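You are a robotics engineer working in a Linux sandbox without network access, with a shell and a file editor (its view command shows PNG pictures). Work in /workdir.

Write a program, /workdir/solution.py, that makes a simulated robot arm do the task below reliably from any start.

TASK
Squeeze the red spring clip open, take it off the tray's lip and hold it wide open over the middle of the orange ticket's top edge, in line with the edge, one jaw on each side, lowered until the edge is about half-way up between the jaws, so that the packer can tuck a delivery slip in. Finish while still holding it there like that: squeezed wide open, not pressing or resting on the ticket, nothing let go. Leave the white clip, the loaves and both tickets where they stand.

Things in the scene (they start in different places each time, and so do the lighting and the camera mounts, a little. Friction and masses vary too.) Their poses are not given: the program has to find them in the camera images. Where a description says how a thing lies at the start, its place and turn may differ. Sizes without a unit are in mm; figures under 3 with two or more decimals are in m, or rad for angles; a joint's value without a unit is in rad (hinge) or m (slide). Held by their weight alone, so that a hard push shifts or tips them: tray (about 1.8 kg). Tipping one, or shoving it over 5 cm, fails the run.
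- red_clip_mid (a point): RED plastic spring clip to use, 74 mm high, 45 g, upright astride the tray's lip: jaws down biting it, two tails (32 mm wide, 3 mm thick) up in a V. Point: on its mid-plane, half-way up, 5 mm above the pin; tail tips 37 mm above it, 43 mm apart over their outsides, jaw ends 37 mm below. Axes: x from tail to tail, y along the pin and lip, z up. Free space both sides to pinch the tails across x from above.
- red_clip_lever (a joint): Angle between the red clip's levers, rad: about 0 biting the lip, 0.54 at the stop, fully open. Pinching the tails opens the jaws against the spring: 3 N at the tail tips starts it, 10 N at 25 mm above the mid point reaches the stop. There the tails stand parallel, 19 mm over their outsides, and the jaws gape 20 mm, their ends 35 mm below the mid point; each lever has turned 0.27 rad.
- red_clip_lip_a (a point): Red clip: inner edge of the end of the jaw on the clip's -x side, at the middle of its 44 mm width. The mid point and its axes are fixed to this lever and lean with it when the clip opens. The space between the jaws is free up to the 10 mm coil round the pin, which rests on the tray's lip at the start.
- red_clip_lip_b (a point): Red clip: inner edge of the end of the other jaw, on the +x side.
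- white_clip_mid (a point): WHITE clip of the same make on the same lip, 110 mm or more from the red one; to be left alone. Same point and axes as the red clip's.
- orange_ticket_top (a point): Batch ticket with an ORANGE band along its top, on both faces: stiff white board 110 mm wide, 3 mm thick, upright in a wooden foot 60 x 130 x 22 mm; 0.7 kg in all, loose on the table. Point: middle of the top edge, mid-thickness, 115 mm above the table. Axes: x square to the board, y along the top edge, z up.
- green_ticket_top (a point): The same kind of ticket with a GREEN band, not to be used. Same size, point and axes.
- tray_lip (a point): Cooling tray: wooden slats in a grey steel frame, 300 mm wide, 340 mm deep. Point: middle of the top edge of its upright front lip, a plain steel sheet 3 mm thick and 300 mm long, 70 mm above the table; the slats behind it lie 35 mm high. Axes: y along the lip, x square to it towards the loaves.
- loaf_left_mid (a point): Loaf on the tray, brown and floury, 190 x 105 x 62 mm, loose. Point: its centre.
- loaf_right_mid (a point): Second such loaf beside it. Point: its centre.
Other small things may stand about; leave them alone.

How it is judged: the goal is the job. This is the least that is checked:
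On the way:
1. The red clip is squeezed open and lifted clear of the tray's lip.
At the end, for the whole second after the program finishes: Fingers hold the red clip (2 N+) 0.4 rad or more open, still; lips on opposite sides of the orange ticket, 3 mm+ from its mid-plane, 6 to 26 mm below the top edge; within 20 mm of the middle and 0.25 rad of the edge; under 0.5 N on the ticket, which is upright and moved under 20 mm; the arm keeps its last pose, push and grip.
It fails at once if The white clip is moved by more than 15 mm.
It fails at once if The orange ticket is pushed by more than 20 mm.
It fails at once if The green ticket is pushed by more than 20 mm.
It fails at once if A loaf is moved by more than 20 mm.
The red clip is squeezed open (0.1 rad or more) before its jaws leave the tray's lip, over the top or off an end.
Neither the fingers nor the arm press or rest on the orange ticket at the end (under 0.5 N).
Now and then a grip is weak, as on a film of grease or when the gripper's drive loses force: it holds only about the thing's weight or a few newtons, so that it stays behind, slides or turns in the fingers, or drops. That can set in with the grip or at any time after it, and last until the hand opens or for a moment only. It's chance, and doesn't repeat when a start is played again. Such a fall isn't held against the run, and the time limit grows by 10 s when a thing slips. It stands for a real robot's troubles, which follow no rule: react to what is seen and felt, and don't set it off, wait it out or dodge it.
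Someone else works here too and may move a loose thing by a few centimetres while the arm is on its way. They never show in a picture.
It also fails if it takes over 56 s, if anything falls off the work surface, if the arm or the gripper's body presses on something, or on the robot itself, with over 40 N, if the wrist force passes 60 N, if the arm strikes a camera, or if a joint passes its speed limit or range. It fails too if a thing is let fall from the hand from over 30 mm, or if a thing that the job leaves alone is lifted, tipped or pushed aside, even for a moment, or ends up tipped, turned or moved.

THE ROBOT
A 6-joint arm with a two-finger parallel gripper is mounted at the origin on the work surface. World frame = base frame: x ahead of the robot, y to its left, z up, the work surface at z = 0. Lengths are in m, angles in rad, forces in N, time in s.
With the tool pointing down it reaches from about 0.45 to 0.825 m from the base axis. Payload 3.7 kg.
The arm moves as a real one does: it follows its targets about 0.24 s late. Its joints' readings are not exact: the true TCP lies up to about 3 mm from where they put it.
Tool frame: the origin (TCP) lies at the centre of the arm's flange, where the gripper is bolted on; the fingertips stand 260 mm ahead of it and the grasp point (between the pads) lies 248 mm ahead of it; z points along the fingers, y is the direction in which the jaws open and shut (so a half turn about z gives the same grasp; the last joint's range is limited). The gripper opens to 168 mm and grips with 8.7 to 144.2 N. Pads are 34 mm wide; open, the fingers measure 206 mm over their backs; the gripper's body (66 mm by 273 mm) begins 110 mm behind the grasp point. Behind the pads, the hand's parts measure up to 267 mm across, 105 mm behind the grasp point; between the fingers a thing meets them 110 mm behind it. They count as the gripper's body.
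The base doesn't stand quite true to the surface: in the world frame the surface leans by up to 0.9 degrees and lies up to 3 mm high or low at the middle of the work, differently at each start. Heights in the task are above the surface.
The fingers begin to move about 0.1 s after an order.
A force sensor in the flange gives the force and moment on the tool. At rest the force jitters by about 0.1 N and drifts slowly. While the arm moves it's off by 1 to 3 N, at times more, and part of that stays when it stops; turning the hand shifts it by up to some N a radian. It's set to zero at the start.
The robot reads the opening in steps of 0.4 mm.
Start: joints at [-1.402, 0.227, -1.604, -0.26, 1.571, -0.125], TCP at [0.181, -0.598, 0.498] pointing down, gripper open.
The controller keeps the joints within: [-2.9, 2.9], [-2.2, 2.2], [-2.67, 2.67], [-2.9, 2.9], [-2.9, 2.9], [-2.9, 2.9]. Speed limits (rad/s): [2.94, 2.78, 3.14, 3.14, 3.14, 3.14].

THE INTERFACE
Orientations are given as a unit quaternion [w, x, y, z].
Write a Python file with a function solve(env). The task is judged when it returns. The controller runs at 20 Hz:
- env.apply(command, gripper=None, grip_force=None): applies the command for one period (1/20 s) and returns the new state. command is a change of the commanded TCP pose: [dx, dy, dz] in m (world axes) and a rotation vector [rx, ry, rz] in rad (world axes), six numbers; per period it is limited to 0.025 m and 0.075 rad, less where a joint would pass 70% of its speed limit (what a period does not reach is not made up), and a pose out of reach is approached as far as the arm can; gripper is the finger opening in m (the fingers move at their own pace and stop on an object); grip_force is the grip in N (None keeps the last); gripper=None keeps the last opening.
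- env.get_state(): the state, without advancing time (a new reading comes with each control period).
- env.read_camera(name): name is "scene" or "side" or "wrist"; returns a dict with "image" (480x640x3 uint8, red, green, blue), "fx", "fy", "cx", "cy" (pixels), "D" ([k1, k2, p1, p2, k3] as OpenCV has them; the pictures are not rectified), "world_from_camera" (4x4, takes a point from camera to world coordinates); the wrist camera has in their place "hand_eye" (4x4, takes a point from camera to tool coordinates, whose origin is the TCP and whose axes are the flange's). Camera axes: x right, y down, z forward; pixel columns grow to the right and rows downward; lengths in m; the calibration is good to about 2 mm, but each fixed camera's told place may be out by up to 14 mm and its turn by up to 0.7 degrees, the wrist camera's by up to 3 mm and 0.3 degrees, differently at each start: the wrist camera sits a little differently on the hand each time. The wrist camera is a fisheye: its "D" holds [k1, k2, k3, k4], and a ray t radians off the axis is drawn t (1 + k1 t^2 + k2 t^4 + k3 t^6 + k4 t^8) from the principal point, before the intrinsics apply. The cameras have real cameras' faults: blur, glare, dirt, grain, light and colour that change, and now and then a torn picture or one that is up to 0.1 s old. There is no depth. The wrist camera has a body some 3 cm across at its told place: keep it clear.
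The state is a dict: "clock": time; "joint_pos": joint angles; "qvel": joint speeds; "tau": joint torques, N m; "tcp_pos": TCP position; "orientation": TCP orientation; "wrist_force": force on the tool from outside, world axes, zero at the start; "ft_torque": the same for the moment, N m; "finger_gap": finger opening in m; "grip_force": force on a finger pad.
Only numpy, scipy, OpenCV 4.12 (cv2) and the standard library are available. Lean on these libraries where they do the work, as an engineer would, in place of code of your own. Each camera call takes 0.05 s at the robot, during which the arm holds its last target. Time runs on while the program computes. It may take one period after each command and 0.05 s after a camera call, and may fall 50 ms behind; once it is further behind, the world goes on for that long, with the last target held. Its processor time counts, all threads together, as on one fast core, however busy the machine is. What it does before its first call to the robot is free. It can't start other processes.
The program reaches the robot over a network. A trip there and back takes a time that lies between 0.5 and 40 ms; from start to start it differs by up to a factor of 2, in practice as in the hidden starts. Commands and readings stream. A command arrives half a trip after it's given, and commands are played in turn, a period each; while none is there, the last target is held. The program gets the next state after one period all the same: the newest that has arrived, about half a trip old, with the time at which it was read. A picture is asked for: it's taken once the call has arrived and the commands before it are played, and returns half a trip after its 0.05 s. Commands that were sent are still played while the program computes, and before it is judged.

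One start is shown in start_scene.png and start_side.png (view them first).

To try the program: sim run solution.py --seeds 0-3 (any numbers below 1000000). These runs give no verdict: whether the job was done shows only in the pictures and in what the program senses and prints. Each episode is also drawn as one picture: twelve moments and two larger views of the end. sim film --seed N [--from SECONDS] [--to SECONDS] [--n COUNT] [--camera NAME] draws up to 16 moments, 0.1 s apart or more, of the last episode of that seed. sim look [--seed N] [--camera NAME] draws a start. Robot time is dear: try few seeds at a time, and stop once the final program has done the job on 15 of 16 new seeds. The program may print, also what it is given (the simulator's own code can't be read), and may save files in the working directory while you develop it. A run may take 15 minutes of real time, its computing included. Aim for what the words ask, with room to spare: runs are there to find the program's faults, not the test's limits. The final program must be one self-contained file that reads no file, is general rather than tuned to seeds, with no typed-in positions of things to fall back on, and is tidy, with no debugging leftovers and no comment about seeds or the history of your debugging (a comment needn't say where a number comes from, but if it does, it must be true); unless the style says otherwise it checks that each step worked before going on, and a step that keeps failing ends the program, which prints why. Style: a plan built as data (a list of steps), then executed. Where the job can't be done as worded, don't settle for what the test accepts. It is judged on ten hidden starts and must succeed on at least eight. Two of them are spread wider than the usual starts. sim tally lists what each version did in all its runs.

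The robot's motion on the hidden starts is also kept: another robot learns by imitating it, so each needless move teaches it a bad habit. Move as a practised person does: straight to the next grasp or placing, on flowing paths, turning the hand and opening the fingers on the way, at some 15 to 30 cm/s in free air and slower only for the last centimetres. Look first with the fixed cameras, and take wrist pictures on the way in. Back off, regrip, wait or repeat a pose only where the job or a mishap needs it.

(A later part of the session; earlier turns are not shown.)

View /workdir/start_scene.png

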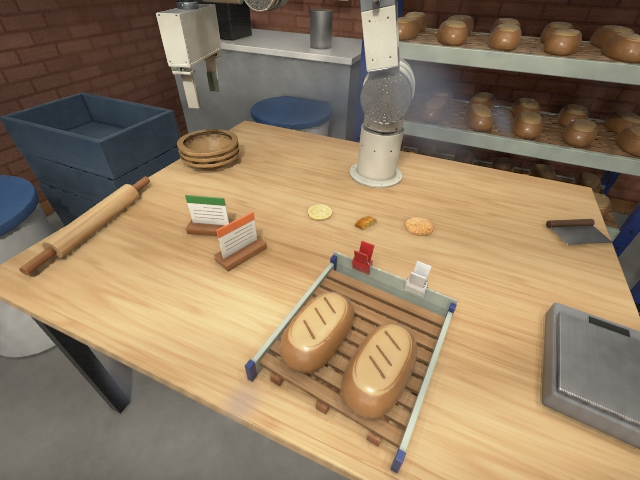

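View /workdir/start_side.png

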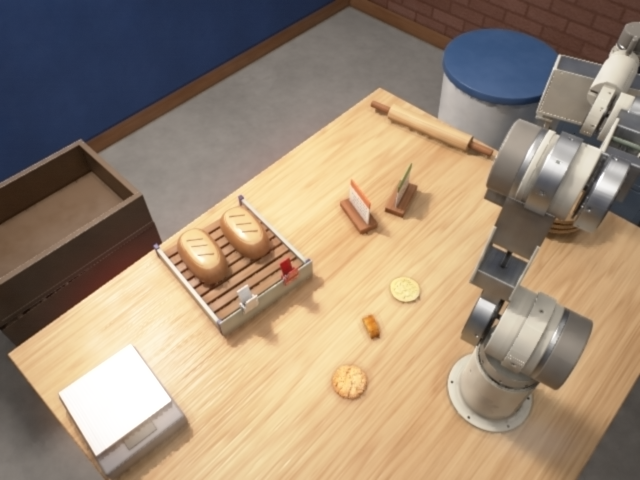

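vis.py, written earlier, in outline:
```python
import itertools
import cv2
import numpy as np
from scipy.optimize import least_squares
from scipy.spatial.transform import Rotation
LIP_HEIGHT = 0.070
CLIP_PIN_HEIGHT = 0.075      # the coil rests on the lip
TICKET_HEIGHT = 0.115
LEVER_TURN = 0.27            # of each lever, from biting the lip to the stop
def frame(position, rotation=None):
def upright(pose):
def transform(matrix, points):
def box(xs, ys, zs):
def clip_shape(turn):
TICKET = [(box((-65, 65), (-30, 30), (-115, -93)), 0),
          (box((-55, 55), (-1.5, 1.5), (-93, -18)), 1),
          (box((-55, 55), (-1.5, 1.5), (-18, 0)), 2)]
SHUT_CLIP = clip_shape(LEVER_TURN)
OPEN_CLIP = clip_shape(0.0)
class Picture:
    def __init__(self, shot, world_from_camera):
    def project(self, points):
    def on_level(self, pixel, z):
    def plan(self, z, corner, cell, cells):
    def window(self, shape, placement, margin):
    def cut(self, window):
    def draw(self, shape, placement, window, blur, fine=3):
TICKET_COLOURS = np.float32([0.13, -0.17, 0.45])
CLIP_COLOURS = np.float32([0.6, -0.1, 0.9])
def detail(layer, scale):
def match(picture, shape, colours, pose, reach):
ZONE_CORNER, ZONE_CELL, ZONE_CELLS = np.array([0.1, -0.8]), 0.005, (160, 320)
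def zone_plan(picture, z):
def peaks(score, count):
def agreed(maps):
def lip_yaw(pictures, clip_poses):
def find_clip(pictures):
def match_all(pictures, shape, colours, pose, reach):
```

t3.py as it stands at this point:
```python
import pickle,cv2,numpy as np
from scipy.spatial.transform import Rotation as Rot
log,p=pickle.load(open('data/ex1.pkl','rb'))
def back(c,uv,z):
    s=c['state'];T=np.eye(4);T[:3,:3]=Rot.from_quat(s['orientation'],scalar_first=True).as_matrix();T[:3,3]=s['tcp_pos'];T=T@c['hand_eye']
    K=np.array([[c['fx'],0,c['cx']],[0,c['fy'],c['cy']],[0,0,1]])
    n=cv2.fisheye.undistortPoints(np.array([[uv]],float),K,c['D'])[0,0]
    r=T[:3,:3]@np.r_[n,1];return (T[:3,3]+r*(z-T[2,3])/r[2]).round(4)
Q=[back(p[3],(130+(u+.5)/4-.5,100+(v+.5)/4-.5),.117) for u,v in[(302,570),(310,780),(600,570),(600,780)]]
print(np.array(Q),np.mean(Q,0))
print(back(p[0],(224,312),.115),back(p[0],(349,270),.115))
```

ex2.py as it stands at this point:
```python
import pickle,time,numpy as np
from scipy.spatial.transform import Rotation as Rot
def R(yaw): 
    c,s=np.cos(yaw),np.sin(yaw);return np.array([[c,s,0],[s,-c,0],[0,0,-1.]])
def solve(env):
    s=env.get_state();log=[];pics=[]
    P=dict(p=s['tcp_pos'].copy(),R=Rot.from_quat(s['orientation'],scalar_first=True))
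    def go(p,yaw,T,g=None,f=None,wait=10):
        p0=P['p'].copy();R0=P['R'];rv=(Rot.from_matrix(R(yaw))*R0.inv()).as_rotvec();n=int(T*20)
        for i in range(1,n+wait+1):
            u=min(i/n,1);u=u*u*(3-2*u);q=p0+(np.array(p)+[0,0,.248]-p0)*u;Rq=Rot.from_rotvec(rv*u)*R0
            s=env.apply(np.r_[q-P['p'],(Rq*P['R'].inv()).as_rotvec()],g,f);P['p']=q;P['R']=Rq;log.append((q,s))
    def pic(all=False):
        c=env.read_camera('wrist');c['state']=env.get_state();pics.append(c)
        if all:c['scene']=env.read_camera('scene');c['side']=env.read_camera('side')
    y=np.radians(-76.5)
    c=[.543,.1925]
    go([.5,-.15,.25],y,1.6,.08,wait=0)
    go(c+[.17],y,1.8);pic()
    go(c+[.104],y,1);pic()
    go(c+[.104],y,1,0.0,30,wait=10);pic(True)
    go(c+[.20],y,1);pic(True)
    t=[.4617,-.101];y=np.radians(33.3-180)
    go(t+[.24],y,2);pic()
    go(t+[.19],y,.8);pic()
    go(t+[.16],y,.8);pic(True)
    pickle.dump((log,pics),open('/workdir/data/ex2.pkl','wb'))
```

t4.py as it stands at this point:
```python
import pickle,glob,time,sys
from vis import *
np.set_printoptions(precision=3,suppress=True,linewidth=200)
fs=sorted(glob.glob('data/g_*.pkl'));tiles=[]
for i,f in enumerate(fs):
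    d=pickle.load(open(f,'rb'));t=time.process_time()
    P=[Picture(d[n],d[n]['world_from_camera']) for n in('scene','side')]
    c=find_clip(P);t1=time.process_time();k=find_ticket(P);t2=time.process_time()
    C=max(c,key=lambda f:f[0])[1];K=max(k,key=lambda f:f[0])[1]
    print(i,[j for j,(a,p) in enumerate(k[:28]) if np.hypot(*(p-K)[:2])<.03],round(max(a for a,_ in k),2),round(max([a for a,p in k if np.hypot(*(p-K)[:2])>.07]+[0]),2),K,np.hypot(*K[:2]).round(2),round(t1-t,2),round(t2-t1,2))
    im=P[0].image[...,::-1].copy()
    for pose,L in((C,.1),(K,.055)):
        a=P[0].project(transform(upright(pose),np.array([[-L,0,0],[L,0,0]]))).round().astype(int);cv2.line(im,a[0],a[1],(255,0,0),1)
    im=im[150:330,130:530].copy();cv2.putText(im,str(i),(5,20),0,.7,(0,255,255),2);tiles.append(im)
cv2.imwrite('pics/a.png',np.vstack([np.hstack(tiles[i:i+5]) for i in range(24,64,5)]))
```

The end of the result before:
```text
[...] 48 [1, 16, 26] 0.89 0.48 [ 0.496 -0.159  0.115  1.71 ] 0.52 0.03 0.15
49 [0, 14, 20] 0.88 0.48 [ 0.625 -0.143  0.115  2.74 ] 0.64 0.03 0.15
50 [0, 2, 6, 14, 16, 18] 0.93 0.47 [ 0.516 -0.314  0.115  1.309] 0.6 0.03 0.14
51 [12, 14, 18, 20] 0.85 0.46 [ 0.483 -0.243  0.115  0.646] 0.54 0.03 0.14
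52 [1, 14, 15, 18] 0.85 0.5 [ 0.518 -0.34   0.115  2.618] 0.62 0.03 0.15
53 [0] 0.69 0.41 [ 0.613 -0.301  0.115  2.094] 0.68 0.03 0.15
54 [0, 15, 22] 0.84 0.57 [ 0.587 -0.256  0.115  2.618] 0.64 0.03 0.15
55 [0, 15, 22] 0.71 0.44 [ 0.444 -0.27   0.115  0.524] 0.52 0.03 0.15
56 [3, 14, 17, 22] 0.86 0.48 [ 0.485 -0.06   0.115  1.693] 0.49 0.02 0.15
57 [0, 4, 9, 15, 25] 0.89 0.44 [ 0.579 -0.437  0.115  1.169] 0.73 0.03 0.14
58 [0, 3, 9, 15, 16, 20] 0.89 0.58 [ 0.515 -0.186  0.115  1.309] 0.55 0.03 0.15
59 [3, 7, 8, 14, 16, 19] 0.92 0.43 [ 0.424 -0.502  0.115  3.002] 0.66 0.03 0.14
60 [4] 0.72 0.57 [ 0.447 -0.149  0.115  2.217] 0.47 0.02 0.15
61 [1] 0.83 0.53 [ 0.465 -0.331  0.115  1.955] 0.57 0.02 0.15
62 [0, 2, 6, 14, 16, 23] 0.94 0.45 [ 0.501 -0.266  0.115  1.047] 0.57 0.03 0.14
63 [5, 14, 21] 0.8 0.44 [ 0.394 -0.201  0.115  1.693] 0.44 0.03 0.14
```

```bash
cd /workdir; cat >> vis.py <<'E'


def fit(picture, shape, place, guess, spread, steps, hide=None):
    """Adjust the parameters of `place(parameters)` until the drawn shape explains the picture.

    `spread` is how far each may be expected to lie from `guess`; `steps` move the drawing by
    about a pixel. Returns (parameters, their standard errors, share of the picture explained).
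    """
    window = picture.window(shape, place(guess), 12)
    chroma, valid = picture.cut(window)
    shares = picture.draw(shape, place(guess), window, 1.5)
    rim = cv2.morphologyEx(shares, cv2.MORPH_GRADIENT, np.ones((11, 11))).max(2) > 0.25
    rows, columns = np.nonzero(rim & (valid > 0))
    if len(rows) < 200:
        return guess, spread, 0.0
    seen = chroma[rows, columns, 0].astype(float)
    backdrop = np.c_[np.ones(len(rows)), (rows - rows.mean()) / 100, (columns - columns.mean()) / 100]

    def misfit(parameters):
        basis = np.c_[picture.draw(shape, place(parameters), window, 1.5, fine=4)[rows, columns], backdrop]
        return seen - basis @ np.linalg.solve(basis.T @ basis + 1e-3 * np.eye(6), basis.T @ seen)

    noise = 1.5 * seen.std()      # per pixel, allowing for neighbours that err together
    def residuals(x):
        return np.r_[misfit(guess + x * steps) / noise, x * steps / spread]

    def jacobian(x):
        return np.array([residuals(x + d) - residuals(x - d) for d in 0.5 * np.eye(len(x))]).T

    result = least_squares(residuals, np.zeros(len(guess)), jacobian, x_scale=4.0, max_nfev=6, ftol=3e-3)
    errors = np.sqrt(np.diag(np.linalg.inv(result.jac.T @ result.jac))) * steps
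    return guess + result.x * steps, errors, 1 - (result.fun[:len(seen)] * noise).var() / seen.var()
E
cat > t5.py <<'E'
import pickle,time
from vis import *
np.set_printoptions(precision=4,suppress=True,linewidth=200)
def pic(c):
    s=c['state'];T=frame(s['tcp_pos'],Rotation.from_quat(s['orientation'],scalar_first=True))
    p=Picture(c,T@c['hand_eye']);p.T=T;p.valid[338:]=0;return p
def show(p,shape,M):
    l,t,w,h=p.window(shape,M,0);cx,cy=l+w//2,t+h//2;win=(cx-80,cy-80,160,160)
    S=np.float32([[1,0,-win[0]],[0,1,-win[1]]]);im=cv2.resize(cv2.warpAffine(p.image,S,(160,160))[...,::-1],None,fx=3,fy=3,interpolation=cv2.INTER_CUBIC)
    a=cv2.resize(p.cut(win)[0][...,0],None,fx=3,fy=3,interpolation=cv2.INTER_CUBIC);a=cv2.cvtColor((a*200+20).clip(0,255).astype(np.uint8),8)
    for c,m in shape:
        px=((p.project(transform(M,c))-win[:2]+.5)*3-.5).round().astype(np.int32);cv2.polylines(im,[cv2.convexHull(px)],True,[(255,0,0),(0,255,0),(0,255,255)][m],1)
    return np.vstack([im,a])
if __name__=='__main__':
  p1=pickle.load(open('data/ex1.pkl','rb'))[1];p2=pickle.load(open('data/ex2.pkl','rb'))[1];T=[]
  for c in p1[1:]+p2[:2]:
    p=pic(c);t=time.process_time();s,g=match(p,SHUT_CLIP,CLIP_COLOURS,np.r_[.528,.189,.075,1.78],.06);t1=time.process_time()
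    x,e,q=fit(p,SHUT_CLIP,upright,g,np.r_[.02,.02,.015,.3],np.r_[.0007,.0007,.004,.03]);print(round(s,2),x,e,round(q,2),round(t1-t,3),round(time.process_time()-t1,3));T.append(show(p,SHUT_CLIP,upright(x)))
  T=T[1::3]
  for c in p1[:1]+p2[4:]:
    p=pic(c);t=time.process_time();s,g=match(p,TICKET,TICKET_COLOURS,np.r_[.448,-.097,.115,.524],.06);t1=time.process_time()
    if c is not p1[0]:p.valid[228:]=0;g=np.r_[.4617,-.101,.115,.58]
    x,e,q=fit(p,TICKET,upright,g,np.r_[.02,.02,.015,.3],np.r_[.0007,.0007,.004,.015]);print(round(s,2),x,e,round(q,2),round(t1-t,3),round(time.process_time()-t1,3));T.append(show(p,TICKET,upright(x)))
  T=T[:3]+T[-1:]
  cv2.imwrite('pics/a.png',np.hstack(T))
E
OMP_NUM_THREADS=1 python3 t5.py
```

View /workdir/pics/a.png

```text
0.82 [0.5425 0.1904 0.0887 1.7732] [0.0002 0.0004 0.0019 0.0087] 0.78 0.002 0.018
0.8 [0.5421 0.1901 0.0868 1.7622] [0.0001 0.0003 0.0012 0.0066] 0.75 0.002 0.02
0.78 [0.5422 0.191  0.0832 1.7735] [0.0001 0.0003 0.001  0.0056] 0.69 0.002 0.023
0.8 [0.5425 0.1908 0.0849 1.7771] [0.0001 0.0003 0.0011 0.0058] 0.77 0.002 0.019
0.75 [0.542  0.19   0.0853 1.7768] [0.0001 0.0002 0.0007 0.0047] 0.72 0.002 0.029
0.83 [ 0.4632 -0.1024  0.1248  0.576 ] [0.0003 0.0006 0.0016 0.0022] 0.89 0.002 0.029
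0.43 [ 0.465  -0.1002  0.128   0.5768] [0.0004 0.0002 0.0025 0.0044] 0.91 0.002 0.03
0.34 [ 0.4642 -0.0992  0.1311  0.5824] [0.0004 0.0002 0.0023 0.0052] 0.91 0.003 0.031
0.25 [ 0.4642 -0.0992  0.1237  0.5876] [0.0004 0.0003 0.0026 0.0063] 0.91 0.003 0.033
```

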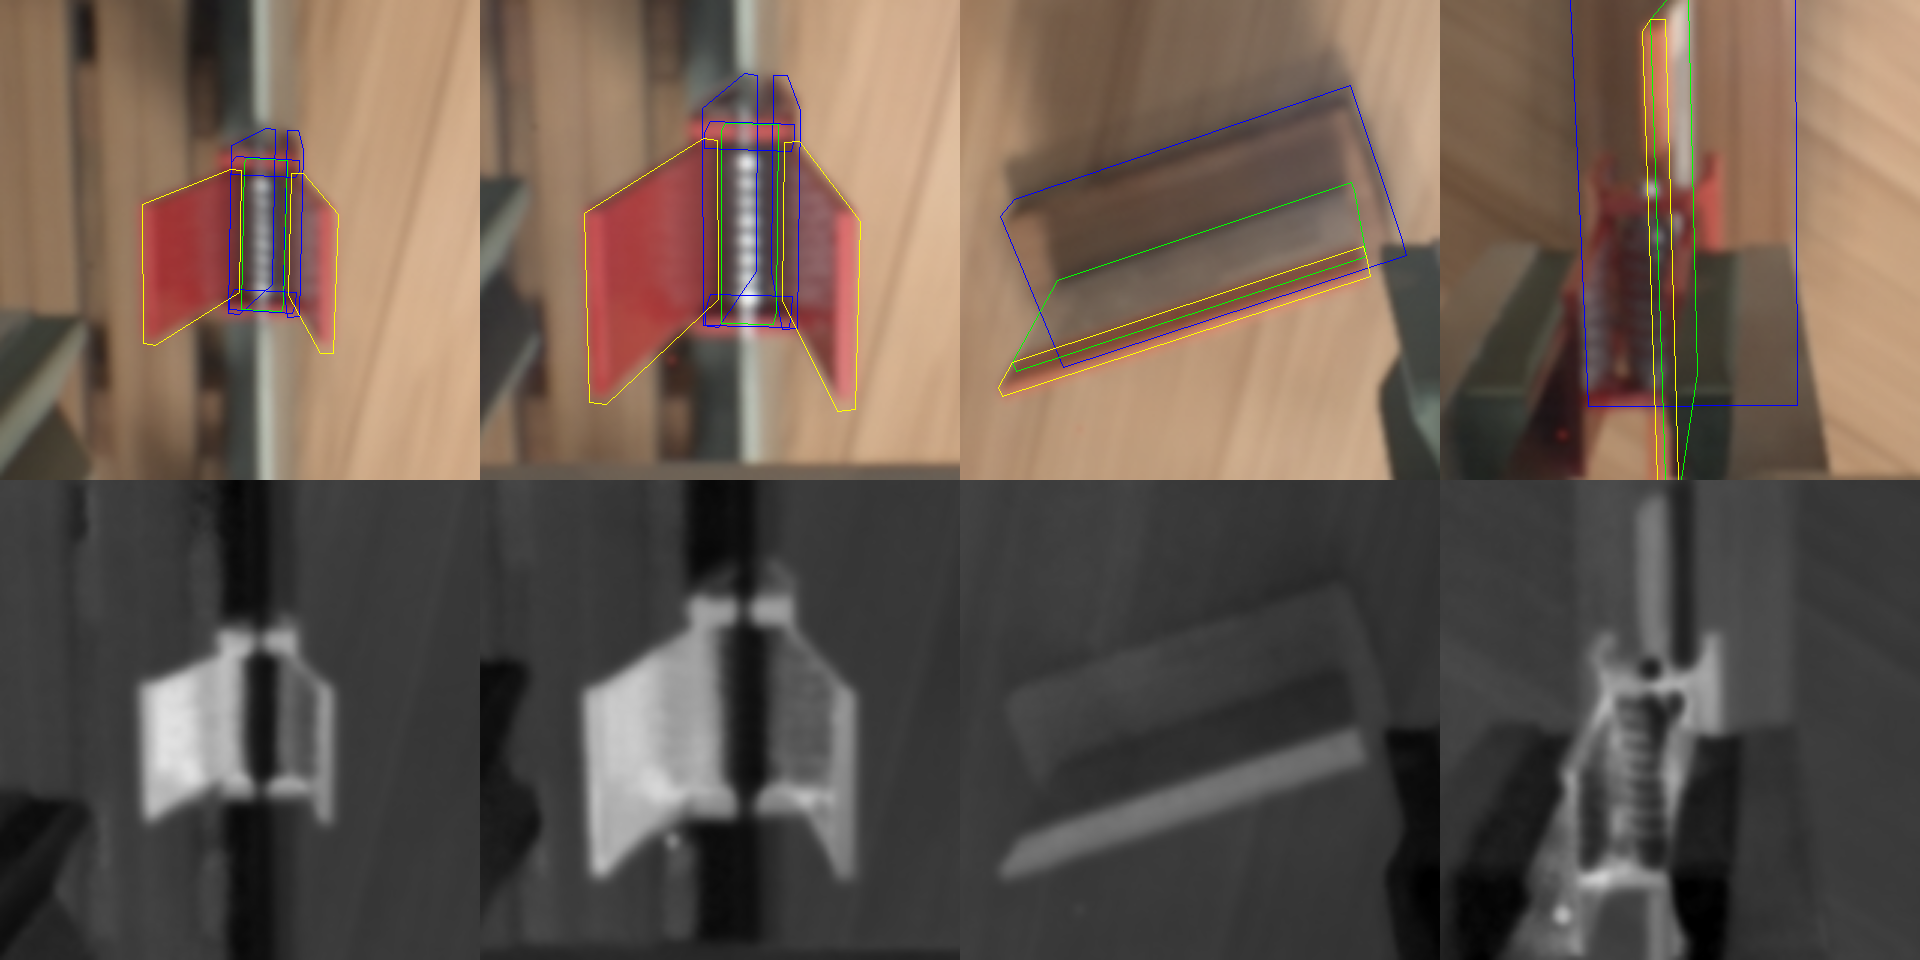

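```bash
cd /workdir; python3 - <<'E'
s=open('ex1.py').read()
s=s[:s.index("    y=np.rad")]+'''    y=np.radians(-76.5)
    c=np.array([.5425,.1915]);t=np.array([.4637,-.1]);yt=np.radians(33.3-180)
    go([*(t+[.12,.0]),.22],y,2.4,.13,wait=14);pic()
    go([*(t+[.1,.1]),.22],y,.7,wait=14);pic()
    go([*(t+[0,.1]),.22],y,.7,wait=14);pic()
    go([*(t+[-.02,.17]),.22],y,.7,wait=14);pic()
    go([*(c+[-.08,.05]),.18],y,1.2,wait=14);pic()
    go([*(c+[0,.14]),.18],y,.8,wait=14);pic()
    go([*(c+[.1,.05]),.18],y,.8,wait=14);pic()
    go([*c,.17],y,.8,.072,wait=14);pic()
    go([*c,.104],y,.8,wait=10);pic()
    for i in range(14):
        g=.052-i*.003
        go([*c,.104+.004*np.clip((.049-g)/.024,0,1)],y,.05,max(g,0),30,wait=0)
    go([*c,.108],y,.05,0,30,wait=8);pic()
    go([*c,.22],y,1);pic()
    go([*t,.22],yt,2);pic()
    go([*t,.168],yt,1,wait=14);pic()
    f0=np.mean([s['wrist_force'] for _,s in log[-5:]],0)
    for i in range(100):
        go([*t,.168-.0003*i],yt,.05,wait=0)
        if log[-1][1]['wrist_force'][2]-f0[2]>2:break
    print('contact',log[-1][1]['tcp_pos'][2]-.248);pic()
    pickle.dump((log,pics),open('/workdir/data/ex3.pkl','wb'))
'''
open('ex3.py','w').write(s)
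E
sim run ex3.py --seeds 0; python3 -c "
import pickle,cv2,numpy as np
from t5 import *
log,P=pickle.load(open('data/ex3.pkl','rb'));T=[]
for i in (0,1,2,4,5,6,8,10):
    p=pic(P[i]);u,v=p.project(np.r_[.4637,-.1,.09] if i<4 else np.r_[.5425,.1915,.09 if i<10 else .2]).astype(int);r=90 if i<4 else 60
    T.append(cv2.resize(cv2.getRectSubPix(p.image,(2*r,2*r),(int(u),int(v)))[...,::-1],(480,480),interpolation=cv2.INTER_CUBIC))
cv2.imwrite('pics/a.png',np.vstack([np.hstack(T[:4]),np.hstack(T[4:])]))
for q,s in [l for l in log if .0189<l[1]['finger_gap']<.06 or 0]+log[-12:]:print(round(s['clock'],3),q[2].round(4),s['tcp_pos'][2].round(4),s['wrist_force'].round(1),round(s['finger_gap'],4),round(s['grip_force'],1))
"
```

View /workdir/pics/a.png

```text
seed 0: ran (27.21 s)
  peaks (forces smoothed over 0.04 s; joint_speed as a share of its limit): {'wrist_N': 11.74, 'joint_speed': 0.26}
  printed:
    contact 0.15122247067152617
seed 0 drawn, picture: /workdir/pics/film_67_0.png
1 run
15.8 0.3535 0.3527 [ 0.7 -0.  -0. ] 0.0564 0.0
15.85 0.354 0.3527 [0.7 0.1 0.2] 0.0488 0.0
15.9 0.3545 0.3527 [1.2 0.  0.2] 0.0434 0.1
15.95 0.355 0.3527 [ 1.7 -0.1  6. ] 0.0396 5.1
16.0 0.3555 0.3533 [ 0.5 -0.6  8.9] 0.0366 5.8
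16.05 0.356 0.3541 [-0.  -1.1  7.7] 0.0335 6.0
16.1 0.356 0.3547 [ 0.4 -0.8  7.7] 0.0305 6.3
16.15 0.356 0.3552 [ 0.1 -0.9  6.8] 0.0274 6.9
16.2 0.356 0.3557 [ 0.1 -0.7  7.4] 0.0244 7.7
16.25 0.356 0.3562 [2.5 0.7 5.9] 0.0213 10.0
16.3 0.356 0.3565 [-0.5 -1.   6.7] 0.0191 29.2
16.35 0.356 0.3565 [1.6 0.2 5.6] 0.0191 29.4
16.4 0.356 0.3565 [1.6 0.2 5.3] 0.0191 29.4
16.45 0.356 0.3565 [1.6 0.3 5.6] 0.0191 29.4
16.5 0.356 0.3565 [1.6 0.3 5.2] 0.0191 29.4
16.55 0.356 0.3565 [1.4 0.5 5.3] 0.0191 29.4
16.6 0.356 0.3565 [1.8 0.2 5.3] 0.0191 29.4
16.65 0.356 0.3565 [1.6 0.3 5.2] 0.0191 29.4
16.7 0.356 0.3565 [1.7 0.3 5.2] 0.0191 29.4
16.808 0.3568 0.3565 [1.6 0.6 4.9] 0.0191 29.4
16.858 0.3591 0.3565 [1.8 0.3 5.3] 0.0191 29.4
16.908 0.3628 0.3565 [1.9 0.1 4.2] 0.0191 29.4
16.958 0.3676 0.3566 [ 0.9 -0.3  0.9] 0.0191 29.4
17.008 0.3735 0.3569 [ 0.5 -0.7 -1.8] 0.0191 29.4
17.058 0.3802 0.3583 [ 0.6 -0.2 -2. ] 0.0191 29.4
17.108 0.3876 0.3612 [ 0.3  0.2 -1.3] 0.0191 29.4
17.158 0.3954 0.3656 [ 0.   0.6 -1.8] 0.0191 29.4
17.208 0.4036 0.3711 [ 0.5 -0.2 -2.3] 0.0191 29.4
17.258 0.412 0.3774 [ 0.4 -0.4 -1.7] 0.0191 29.4
17.308 0.4204 0.3841 [-0.8 -0.  -1.8] 0.0191 29.4
17.358 0.4286 0.3913 [-0.1 -0.6 -1.9] 0.0191 29.4
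17.408 0.4364 0.399 [ 0.4 -0.3 -2.2] 0.0191 29.4
17.458 0.4438 0.4069 [ 0.2 -0.1 -2.1] 0.0191 29.4
17.508 0.4505 0.415 [ 0.5  0.  -2.3] 0.0191 29.4
17.558 0.4564 0.423 [-0.2  0.9 -2.7] 0.0191 29.4
17.608 0.4612 0.4308 [ 0.6  1.1 -1.3] 0.0191 29.4
17.658 0.4649 0.4382 [-0.3  0.9 -0.3] 0.0191 29.4
17.708 0.4672 0.4451 [-0.7  0.2 -0.5] 0.0191 29.4
17.758 0.468 0.4513 [-0.2  0.1 -0.7] 0.0191 29.4
17.808 0.468 0.4566 [ 0.4 -0.1 -0. ] 0.0191 29.4
17.858 0.468 0.4608 [ 0.7  0.6 -0.3] 0.0191 29.4
17.908 0.468 0.4637 [ 0.7  0.4 -0.3] 0.0191 29.4
17.958 0.468 0.4654 [0.5 0.3 0.3] 0.0191 29.4
18.008 0.468 0.4662 [ 0.6  0.  -0.4] 0.0191 29.4
18.058 0.468 0.4665 [ 0.8 -0.  -0.8] 0.0191 29.4
18.108 0.468 0.4667 [ 0.8  0.1 -0.9] 0.0191 29.4
18.158 0.468 0.4668 [ 0.9  0.1 -1. ] 0.0191 29.4
18.208 0.468 0.4671 [ 0.3  0.  -1.3] 0.0191 29.4
18.258 0.468 0.4673 [ 0.6 -0.2 -1. ] 0.0191 29.4
18.367 0.468 0.4678 [ 0.6 -0.5 -0.9] 0.0191 29.4
18.417 0.468 0.468 [ 0.6 -0.3 -1. ] 0.0191 29.4
18.467 0.468 0.4682 [ 0.7 -0.2 -1.4] 0.0191 29.4
18.517 0.468 0.4685 [ 0.4  0.1 -1.3] 0.0191 29.4
18.567 0.468 0.4689 [ 0.8  1.  -0.2] 0.0191 29.4
18.617 0.468 0.4689 [ 0.5  1.5 -0.7] 0.0191 29.4
18.667 0.468 0.4686 [ 0.8  1.  -1.4] 0.0191 29.4
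18.717 0.468 0.4683 [ 0.8  1.2 -0.9] 0.0191 29.4
18.767 0.468 0.4682 [ 1.1  0.9 -0.5] 0.0191 29.4
18.817 0.468 0.4682 [ 1.1  2.6 -0.7] 0.0191 29.4
18.867 0.468 0.4684 [ 1.4  1.7 -1.2] 0.0191 29.4
18.917 0.468 0.4685 [ 2.5  1.1 -0.5] 0.0191 29.4
18.967 0.468 0.4687 [ 1.9  1.  -1.2] 0.0191 29.4
19.017 0.468 0.4688 [ 2.6 -0.5 -1.3] 0.0191 29.4
19.067 0.468 0.4688 [ 1.2 -0.2 -0.9] 0.0191 29.4
19.117 0.468 0.4689 [ 2.1 -0.3  0.4] 0.0191 29.4
19.167 0.468 0.469 [ 2.9 -0.5 -0.1] 0.0191 29.4
19.217 0.468 0.469 [ 2.8 -0.1  0.8] 0.0191 29.4
19.267 0.468 0.4692 [ 2.4 -0.8 -1.3] 0.0191 29.4
19.317 0.468 0.4693 [ 3.9 -1.9 -1. ] 0.0191 29.4
19.367 0.468 0.4695 [ 4.7 -1.7 -1.8] 0.0191 29.4
19.417 0.468 0.4697 [ 5.  -1.6 -1.1] 0.0191 29.4
19.467 0.468 0.4697 [ 4.2 -2.4 -1.1] 0.0191 29.4
19.517 0.468 0.4697 [ 5.9 -2.9  0.2] 0.0191 29.4
19.567 0.468 0.4698 [ 6.3 -3.6 -1. ] 0.0191 29.4
19.617 0.468 0.4698 [ 6.7 -2.9 -1.1] 0.0191 29.4
19.667 0.468 0.4698 [ 6.4 -3.2 -1.8] 0.0191 29.4
19.717 0.468 0.4698 [ 5.8 -4.5 -0.6] 0.0191 29.4
19.767 0.468 0.4698 [ 7.1 -5.1 -0.3] 0.0191 29.4
19.817 0.468 0.4698 [ 6.5 -5.9 -0.1] 0.0191 29.4
19.867 0.468 0.4699 [ 6.3 -7.  -1.9] 0.0191 29.4
19.917 0.468 0.4698 [ 7.4 -7.  -0.3] 0.0191 29.4
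19.967 0.468 0.4698 [ 7.7 -7.5 -0.2] 0.0191 29.4
20.017 0.468 0.4698 [ 7.6 -6.6 -1.8] 0.0191 29.4
20.067 0.468 0.4697 [ 8.6 -7.3 -1.8] 0.0191 29.4
20.117 0.468 0.4697 [ 8.4 -8.  -0.8] 0.0191 29.4
20.167 0.468 0.4697 [ 8.2 -8.9 -0.3] 0.0191 29.4
20.217 0.468 0.4696 [ 7.1 -8.9 -0.3] 0.0191 29.4
20.267 0.468 0.4695 [ 8.3 -9.6 -0.5] 0.0191 29.4
20.317 0.468 0.4692 [ 8.8 -8.7 -0.5] 0.0191 29.4
20.367 0.468 0.469 [  7.7 -10.   -0.1] 0.0191 29.4
20.417 0.468 0.4688 [ 8.6 -9.  -0.8] 0.0191 29.4
20.467 0.468 0.4686 [ 8.3 -9.3 -0.8] 0.0191 29.4
20.517 0.468 0.4685 [ 8.1 -9.2 -0.6] 0.0191 29.4
20.567 0.468 0.4684 [ 8.7 -8.9 -0.8] 0.0191 29.4
20.617 0.468 0.4685 [ 8.9 -8.6 -0.9] 0.0191 29.4
20.667 0.468 0.4684 [ 8.9 -8.5 -1. ] 0.0191 29.4
20.717 0.468 0.4685 [ 8.7 -8.6 -0.9] 0.0191 29.4
20.767 0.468 0.4684 [ 8.5 -8.4 -0.5] 0.0191 29.4
20.817 0.468 0.4684 [ 8.6 -8.5 -0.5] 0.0191 29.4
20.933 0.4676 0.4684 [ 8.4 -8.7 -1. ] 0.0191 29.4
20.983 0.4665 0.4684 [ 8.4 -8.8 -0.4] 0.0191 29.4
21.033 0.4648 0.4684 [ 8.6 -8.5 -0.5] 0.0191 29.4
21.083 0.4626 0.4681 [ 8.4 -8.9 -0.7] 0.0191 29.4
21.133 0.4599 0.4678 [ 8.4 -8.5 -0.3] 0.0191 29.4
21.183 0.4568 0.4672 [ 8.3 -8.6  0.5] 0.0191 29.4
21.233 0.4533 0.4661 [ 9.  -9.   0.6] 0.0191 29.4
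21.283 0.4497 0.4641 [ 8.3 -7.9  0.5] 0.0191 29.4
21.333 0.4459 0.4617 [ 8.8 -8.8  0.4] 0.0191 29.4
21.383 0.442 0.4587 [ 8.2 -8.9  0.1] 0.0191 29.4
21.433 0.4381 0.4554 [ 8.3 -8.5 -0.2] 0.0191 29.4
21.483 0.4343 0.452 [ 8.1 -9.1 -0.2] 0.0191 29.4
21.533 0.4307 0.4484 [ 7.6 -8.7 -0. ] 0.0191 29.4
21.583 0.4272 0.4447 [ 8.  -8.7 -0.5] 0.0191 29.4
21.633 0.4241 0.441 [ 8.5 -9.  -0.7] 0.0191 29.4
21.683 0.4214 0.4374 [ 8.5 -8.5 -0.5] 0.0191 29.4
21.733 0.4192 0.4339 [ 8.6 -8.6 -0.4] 0.0191 29.4
21.783 0.4175 0.4305 [ 8.9 -8.2 -0.3] 0.0191 29.4
21.833 0.4164 0.4273 [ 9.  -8.7 -0.1] 0.0191 29.4
21.883 0.416 0.4246 [ 8.4 -9.3  0. ] 0.0191 29.4
21.933 0.416 0.4222 [ 8.4 -9.   0.4] 0.0191 29.4
21.983 0.416 0.4203 [ 7.8 -9.  -0.6] 0.0191 29.4
22.033 0.416 0.4189 [ 8.1 -8.8 -0.3] 0.0191 29.4
22.083 0.416 0.4181 [ 8.4 -9.1 -0.2] 0.0191 29.4
22.133 0.416 0.4177 [ 8.2 -9.1 -0.4] 0.0191 29.4
22.183 0.416 0.4175 [ 8.3 -9.  -0.6] 0.0191 29.4
22.233 0.416 0.4174 [ 8.  -8.9 -0.1] 0.0191 29.4
22.283 0.416 0.4173 [ 8.3 -8.9 -0.3] 0.0191 29.4
22.333 0.416 0.4171 [ 8.4 -8.8 -0.2] 0.0191 29.4
22.383 0.416 0.417 [ 8.3 -8.9 -0.3] 0.0191 29.4
22.433 0.416 0.4169 [ 8.5 -8.6 -0.1] 0.0191 29.4
22.483 0.416 0.4168 [ 8.2 -9.1 -0.1] 0.0191 29.4
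22.533 0.416 0.4167 [ 8.4 -8.8 -0.3] 0.0191 29.4
22.583 0.416 0.4167 [ 8.4 -8.8 -0.3] 0.0191 29.4
22.692 0.416 0.4166 [ 8.3 -9.  -0.3] 0.0191 29.4
22.742 0.4157 0.4165 [ 8.4 -9.1 -0.2] 0.0191 29.4
22.792 0.4154 0.4166 [ 8.4 -8.9 -0.4] 0.0191 29.4
22.842 0.4151 0.4166 [ 8.5 -8.9 -0.2] 0.0191 29.4
22.892 0.4148 0.4164 [ 8.6 -8.6 -0. ] 0.0191 29.4
22.942 0.4145 0.4163 [ 8.4 -8.7 -0.1] 0.0191 29.4
22.992 0.4142 0.416 [ 8.2 -8.9 -0.2] 0.0191 29.4
23.042 0.4139 0.4157 [ 8.4 -9.3 -0. ] 0.0191 29.4
23.092 0.4136 0.4154 [ 8.4 -9.4 -0.1] 0.0191 29.4
23.142 0.4133 0.4151 [ 8.4 -9.1 -0.3] 0.0191 29.4
23.192 0.413 0.4148 [ 8.  -9.2 -0.2] 0.0191 29.4
23.242 0.4127 0.4145 [ 8.  -9.2 -0. ] 0.0191 29.4
23.292 0.4124 0.4143 [ 8.3 -8.8 -0.2] 0.0191 29.4
23.342 0.4121 0.414 [ 8.4 -9.  -0.3] 0.0191 29.4
23.392 0.4118 0.4137 [ 8.1 -8.9 -0.4] 0.0191 29.4
23.442 0.4115 0.4134 [ 8.1 -8.7 -0.3] 0.0191 29.4
23.492 0.4112 0.4131 [ 8.4 -8.5 -0. ] 0.0191 29.4
23.542 0.4109 0.4128 [ 8.4 -8.8  0. ] 0.0191 29.4
23.592 0.4106 0.4125 [ 8.8 -9.2 -0. ] 0.0191 29.4
23.642 0.4103 0.4122 [ 8.1 -9.3 -0.2] 0.0191 29.4
23.692 0.41 0.412 [ 7.7 -9.6  0. ] 0.0191 29.4
23.742 0.4097 0.4116 [ 8.3 -9.3 -0.3] 0.0191 29.4
23.792 0.4094 0.4113 [ 8.3 -9.2 -0.1] 0.0191 29.4
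23.842 0.4091 0.411 [ 8.5 -9.3 -0.1] 0.0191 29.4
23.892 0.4088 0.4107 [ 8.4 -9.3 -0.5] 0.0191 29.4
23.942 0.4085 0.4104 [ 8.8 -9.  -0.1] 0.0191 29.4
23.992 0.4082 0.4101 [ 8.2 -9.2 -0.5] 0.0191 29.4
24.042 0.4079 0.4098 [ 8.2 -9.  -0.7] 0.0191 29.4
24.092 0.4076 0.4095 [ 8.5 -9.2 -0.7] 0.0191 29.4
24.142 0.4073 0.4092 [ 8.5 -9.2 -0.5] 0.0191 29.4
24.192 0.407 0.409 [ 8.5 -9.3 -0.4] 0.0191 29.4
24.242 0.4067 0.4086 [ 9.  -9.4 -0.3] 0.0191 29.4
24.292 0.4064 0.4083 [ 8.8 -9.4 -0.5] 0.0191 29.4
24.342 0.4061 0.408 [ 8.6 -9.8 -0.1] 0.0191 29.4
24.392 0.4058 0.4077 [ 8.5 -9.3 -0.1] 0.0191 29.4
24.442 0.4055 0.4074 [ 8.3 -9.6  0.1] 0.0191 29.4
24.492 0.4052 0.4071 [ 8.3 -9.3 -0.1] 0.0191 29.4
24.542 0.4049 0.4068 [ 8.3 -9.1 -0.1] 0.0191 29.4
24.592 0.4046 0.4065 [ 8.5 -8.9  0.5] 0.0191 29.4
24.642 0.4043 0.4062 [ 8.2 -8.8 -0.1] 0.0191 29.4
24.692 0.404 0.406 [ 8.  -8.8 -0. ] 0.0191 29.4
24.742 0.4037 0.4056 [ 7.7 -9.2  0. ] 0.0191 29.4
24.792 0.4034 0.4053 [ 7.7 -9.  -0. ] 0.0191 29.4
24.842 0.4031 0.405 [ 8.5 -8.8 -0. ] 0.0191 29.4
24.892 0.4028 0.4047 [ 8.1 -8.8 -0.3] 0.0191 29.4
24.942 0.4025 0.4044 [ 8.2 -8.8 -0.4] 0.0191 29.4
24.992 0.4022 0.4041 [ 8.  -9.3 -0.2] 0.0191 29.4
25.042 0.4019 0.4038 [ 8.2 -9.4 -0.3] 0.0191 29.4
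25.092 0.4016 0.4035 [ 8.3 -8.9 -0.6] 0.0191 29.4
25.142 0.4013 0.4032 [ 8.2 -9.3 -0.2] 0.0191 29.4
25.192 0.401 0.403 [ 8.3 -9.  -0.5] 0.0191 29.4
25.242 0.4007 0.4026 [ 8.3 -9.4 -0.2] 0.0191 29.4
25.292 0.4004 0.4023 [ 8.4 -9.1 -0.1] 0.0191 29.4
25.342 0.4001 0.402 [ 7.9 -8.9 -0.3] 0.0191 29.4
25.392 0.3998 0.4017 [ 8.4 -9.1 -0.3] 0.0191 29.4
25.442 0.3995 0.4015 [ 8.4 -9.  -0.3] 0.0191 29.4
25.492 0.3992 0.4011 [ 8.7 -8.8 -0.1] 0.0191 29.4
25.542 0.3989 0.4008 [ 8.3 -9.1 -0. ] 0.0191 29.4
25.592 0.3986 0.4005 [ 8.6 -9.2  0.1] 0.0191 29.4
25.642 0.3983 0.4002 [ 8.2 -8.9 -0.2] 0.0191 29.4
25.692 0.398 0.3999 [ 8.1 -9.1  0.3] 0.0191 29.4
25.742 0.3977 0.3996 [ 8.4 -8.9  0.4] 0.0191 29.4
25.792 0.3974 0.3993 [ 8.2 -9.1  0.2] 0.0191 29.4
25.842 0.3971 0.3992 [ 6.9 -8.6  5.4] 0.0191 29.4
25.292 0.4004 0.4023 [ 8.4 -9.1 -0.1] 0.0191 29.4
25.342 0.4001 0.402 [ 7.9 -8.9 -0.3] 0.0191 29.4
25.392 0.3998 0.4017 [ 8.4 -9.1 -0.3] 0.0191 29.4
25.442 0.3995 0.4015 [ 8.4 -9.  -0.3] 0.0191 29.4
25.492 0.3992 0.4011 [ 8.7 -8.8 -0.1] 0.0191 29.4
25.542 0.3989 0.4008 [ 8.3 -9.1 -0. ] 0.0191 29.4
25.592 0.3986 0.4005 [ 8.6 -9.2  0.1] 0.0191 29.4
25.642 0.3983 0.4002 [ 8.2 -8.9 -0.2] 0.0191 29.4
25.692 0.398 0.3999 [ 8.1 -9.1  0.3] 0.0191 29.4
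25.742 0.3977 0.3996 [ 8.4 -8.9  0.4] 0.0191 29.4
25.792 0.3974 0.3993 [ 8.2 -9.1  0.2] 0.0191 29.4
25.842 0.3971 0.3992 [ 6.9 -8.6  5.4] 0.0191 29.4
```

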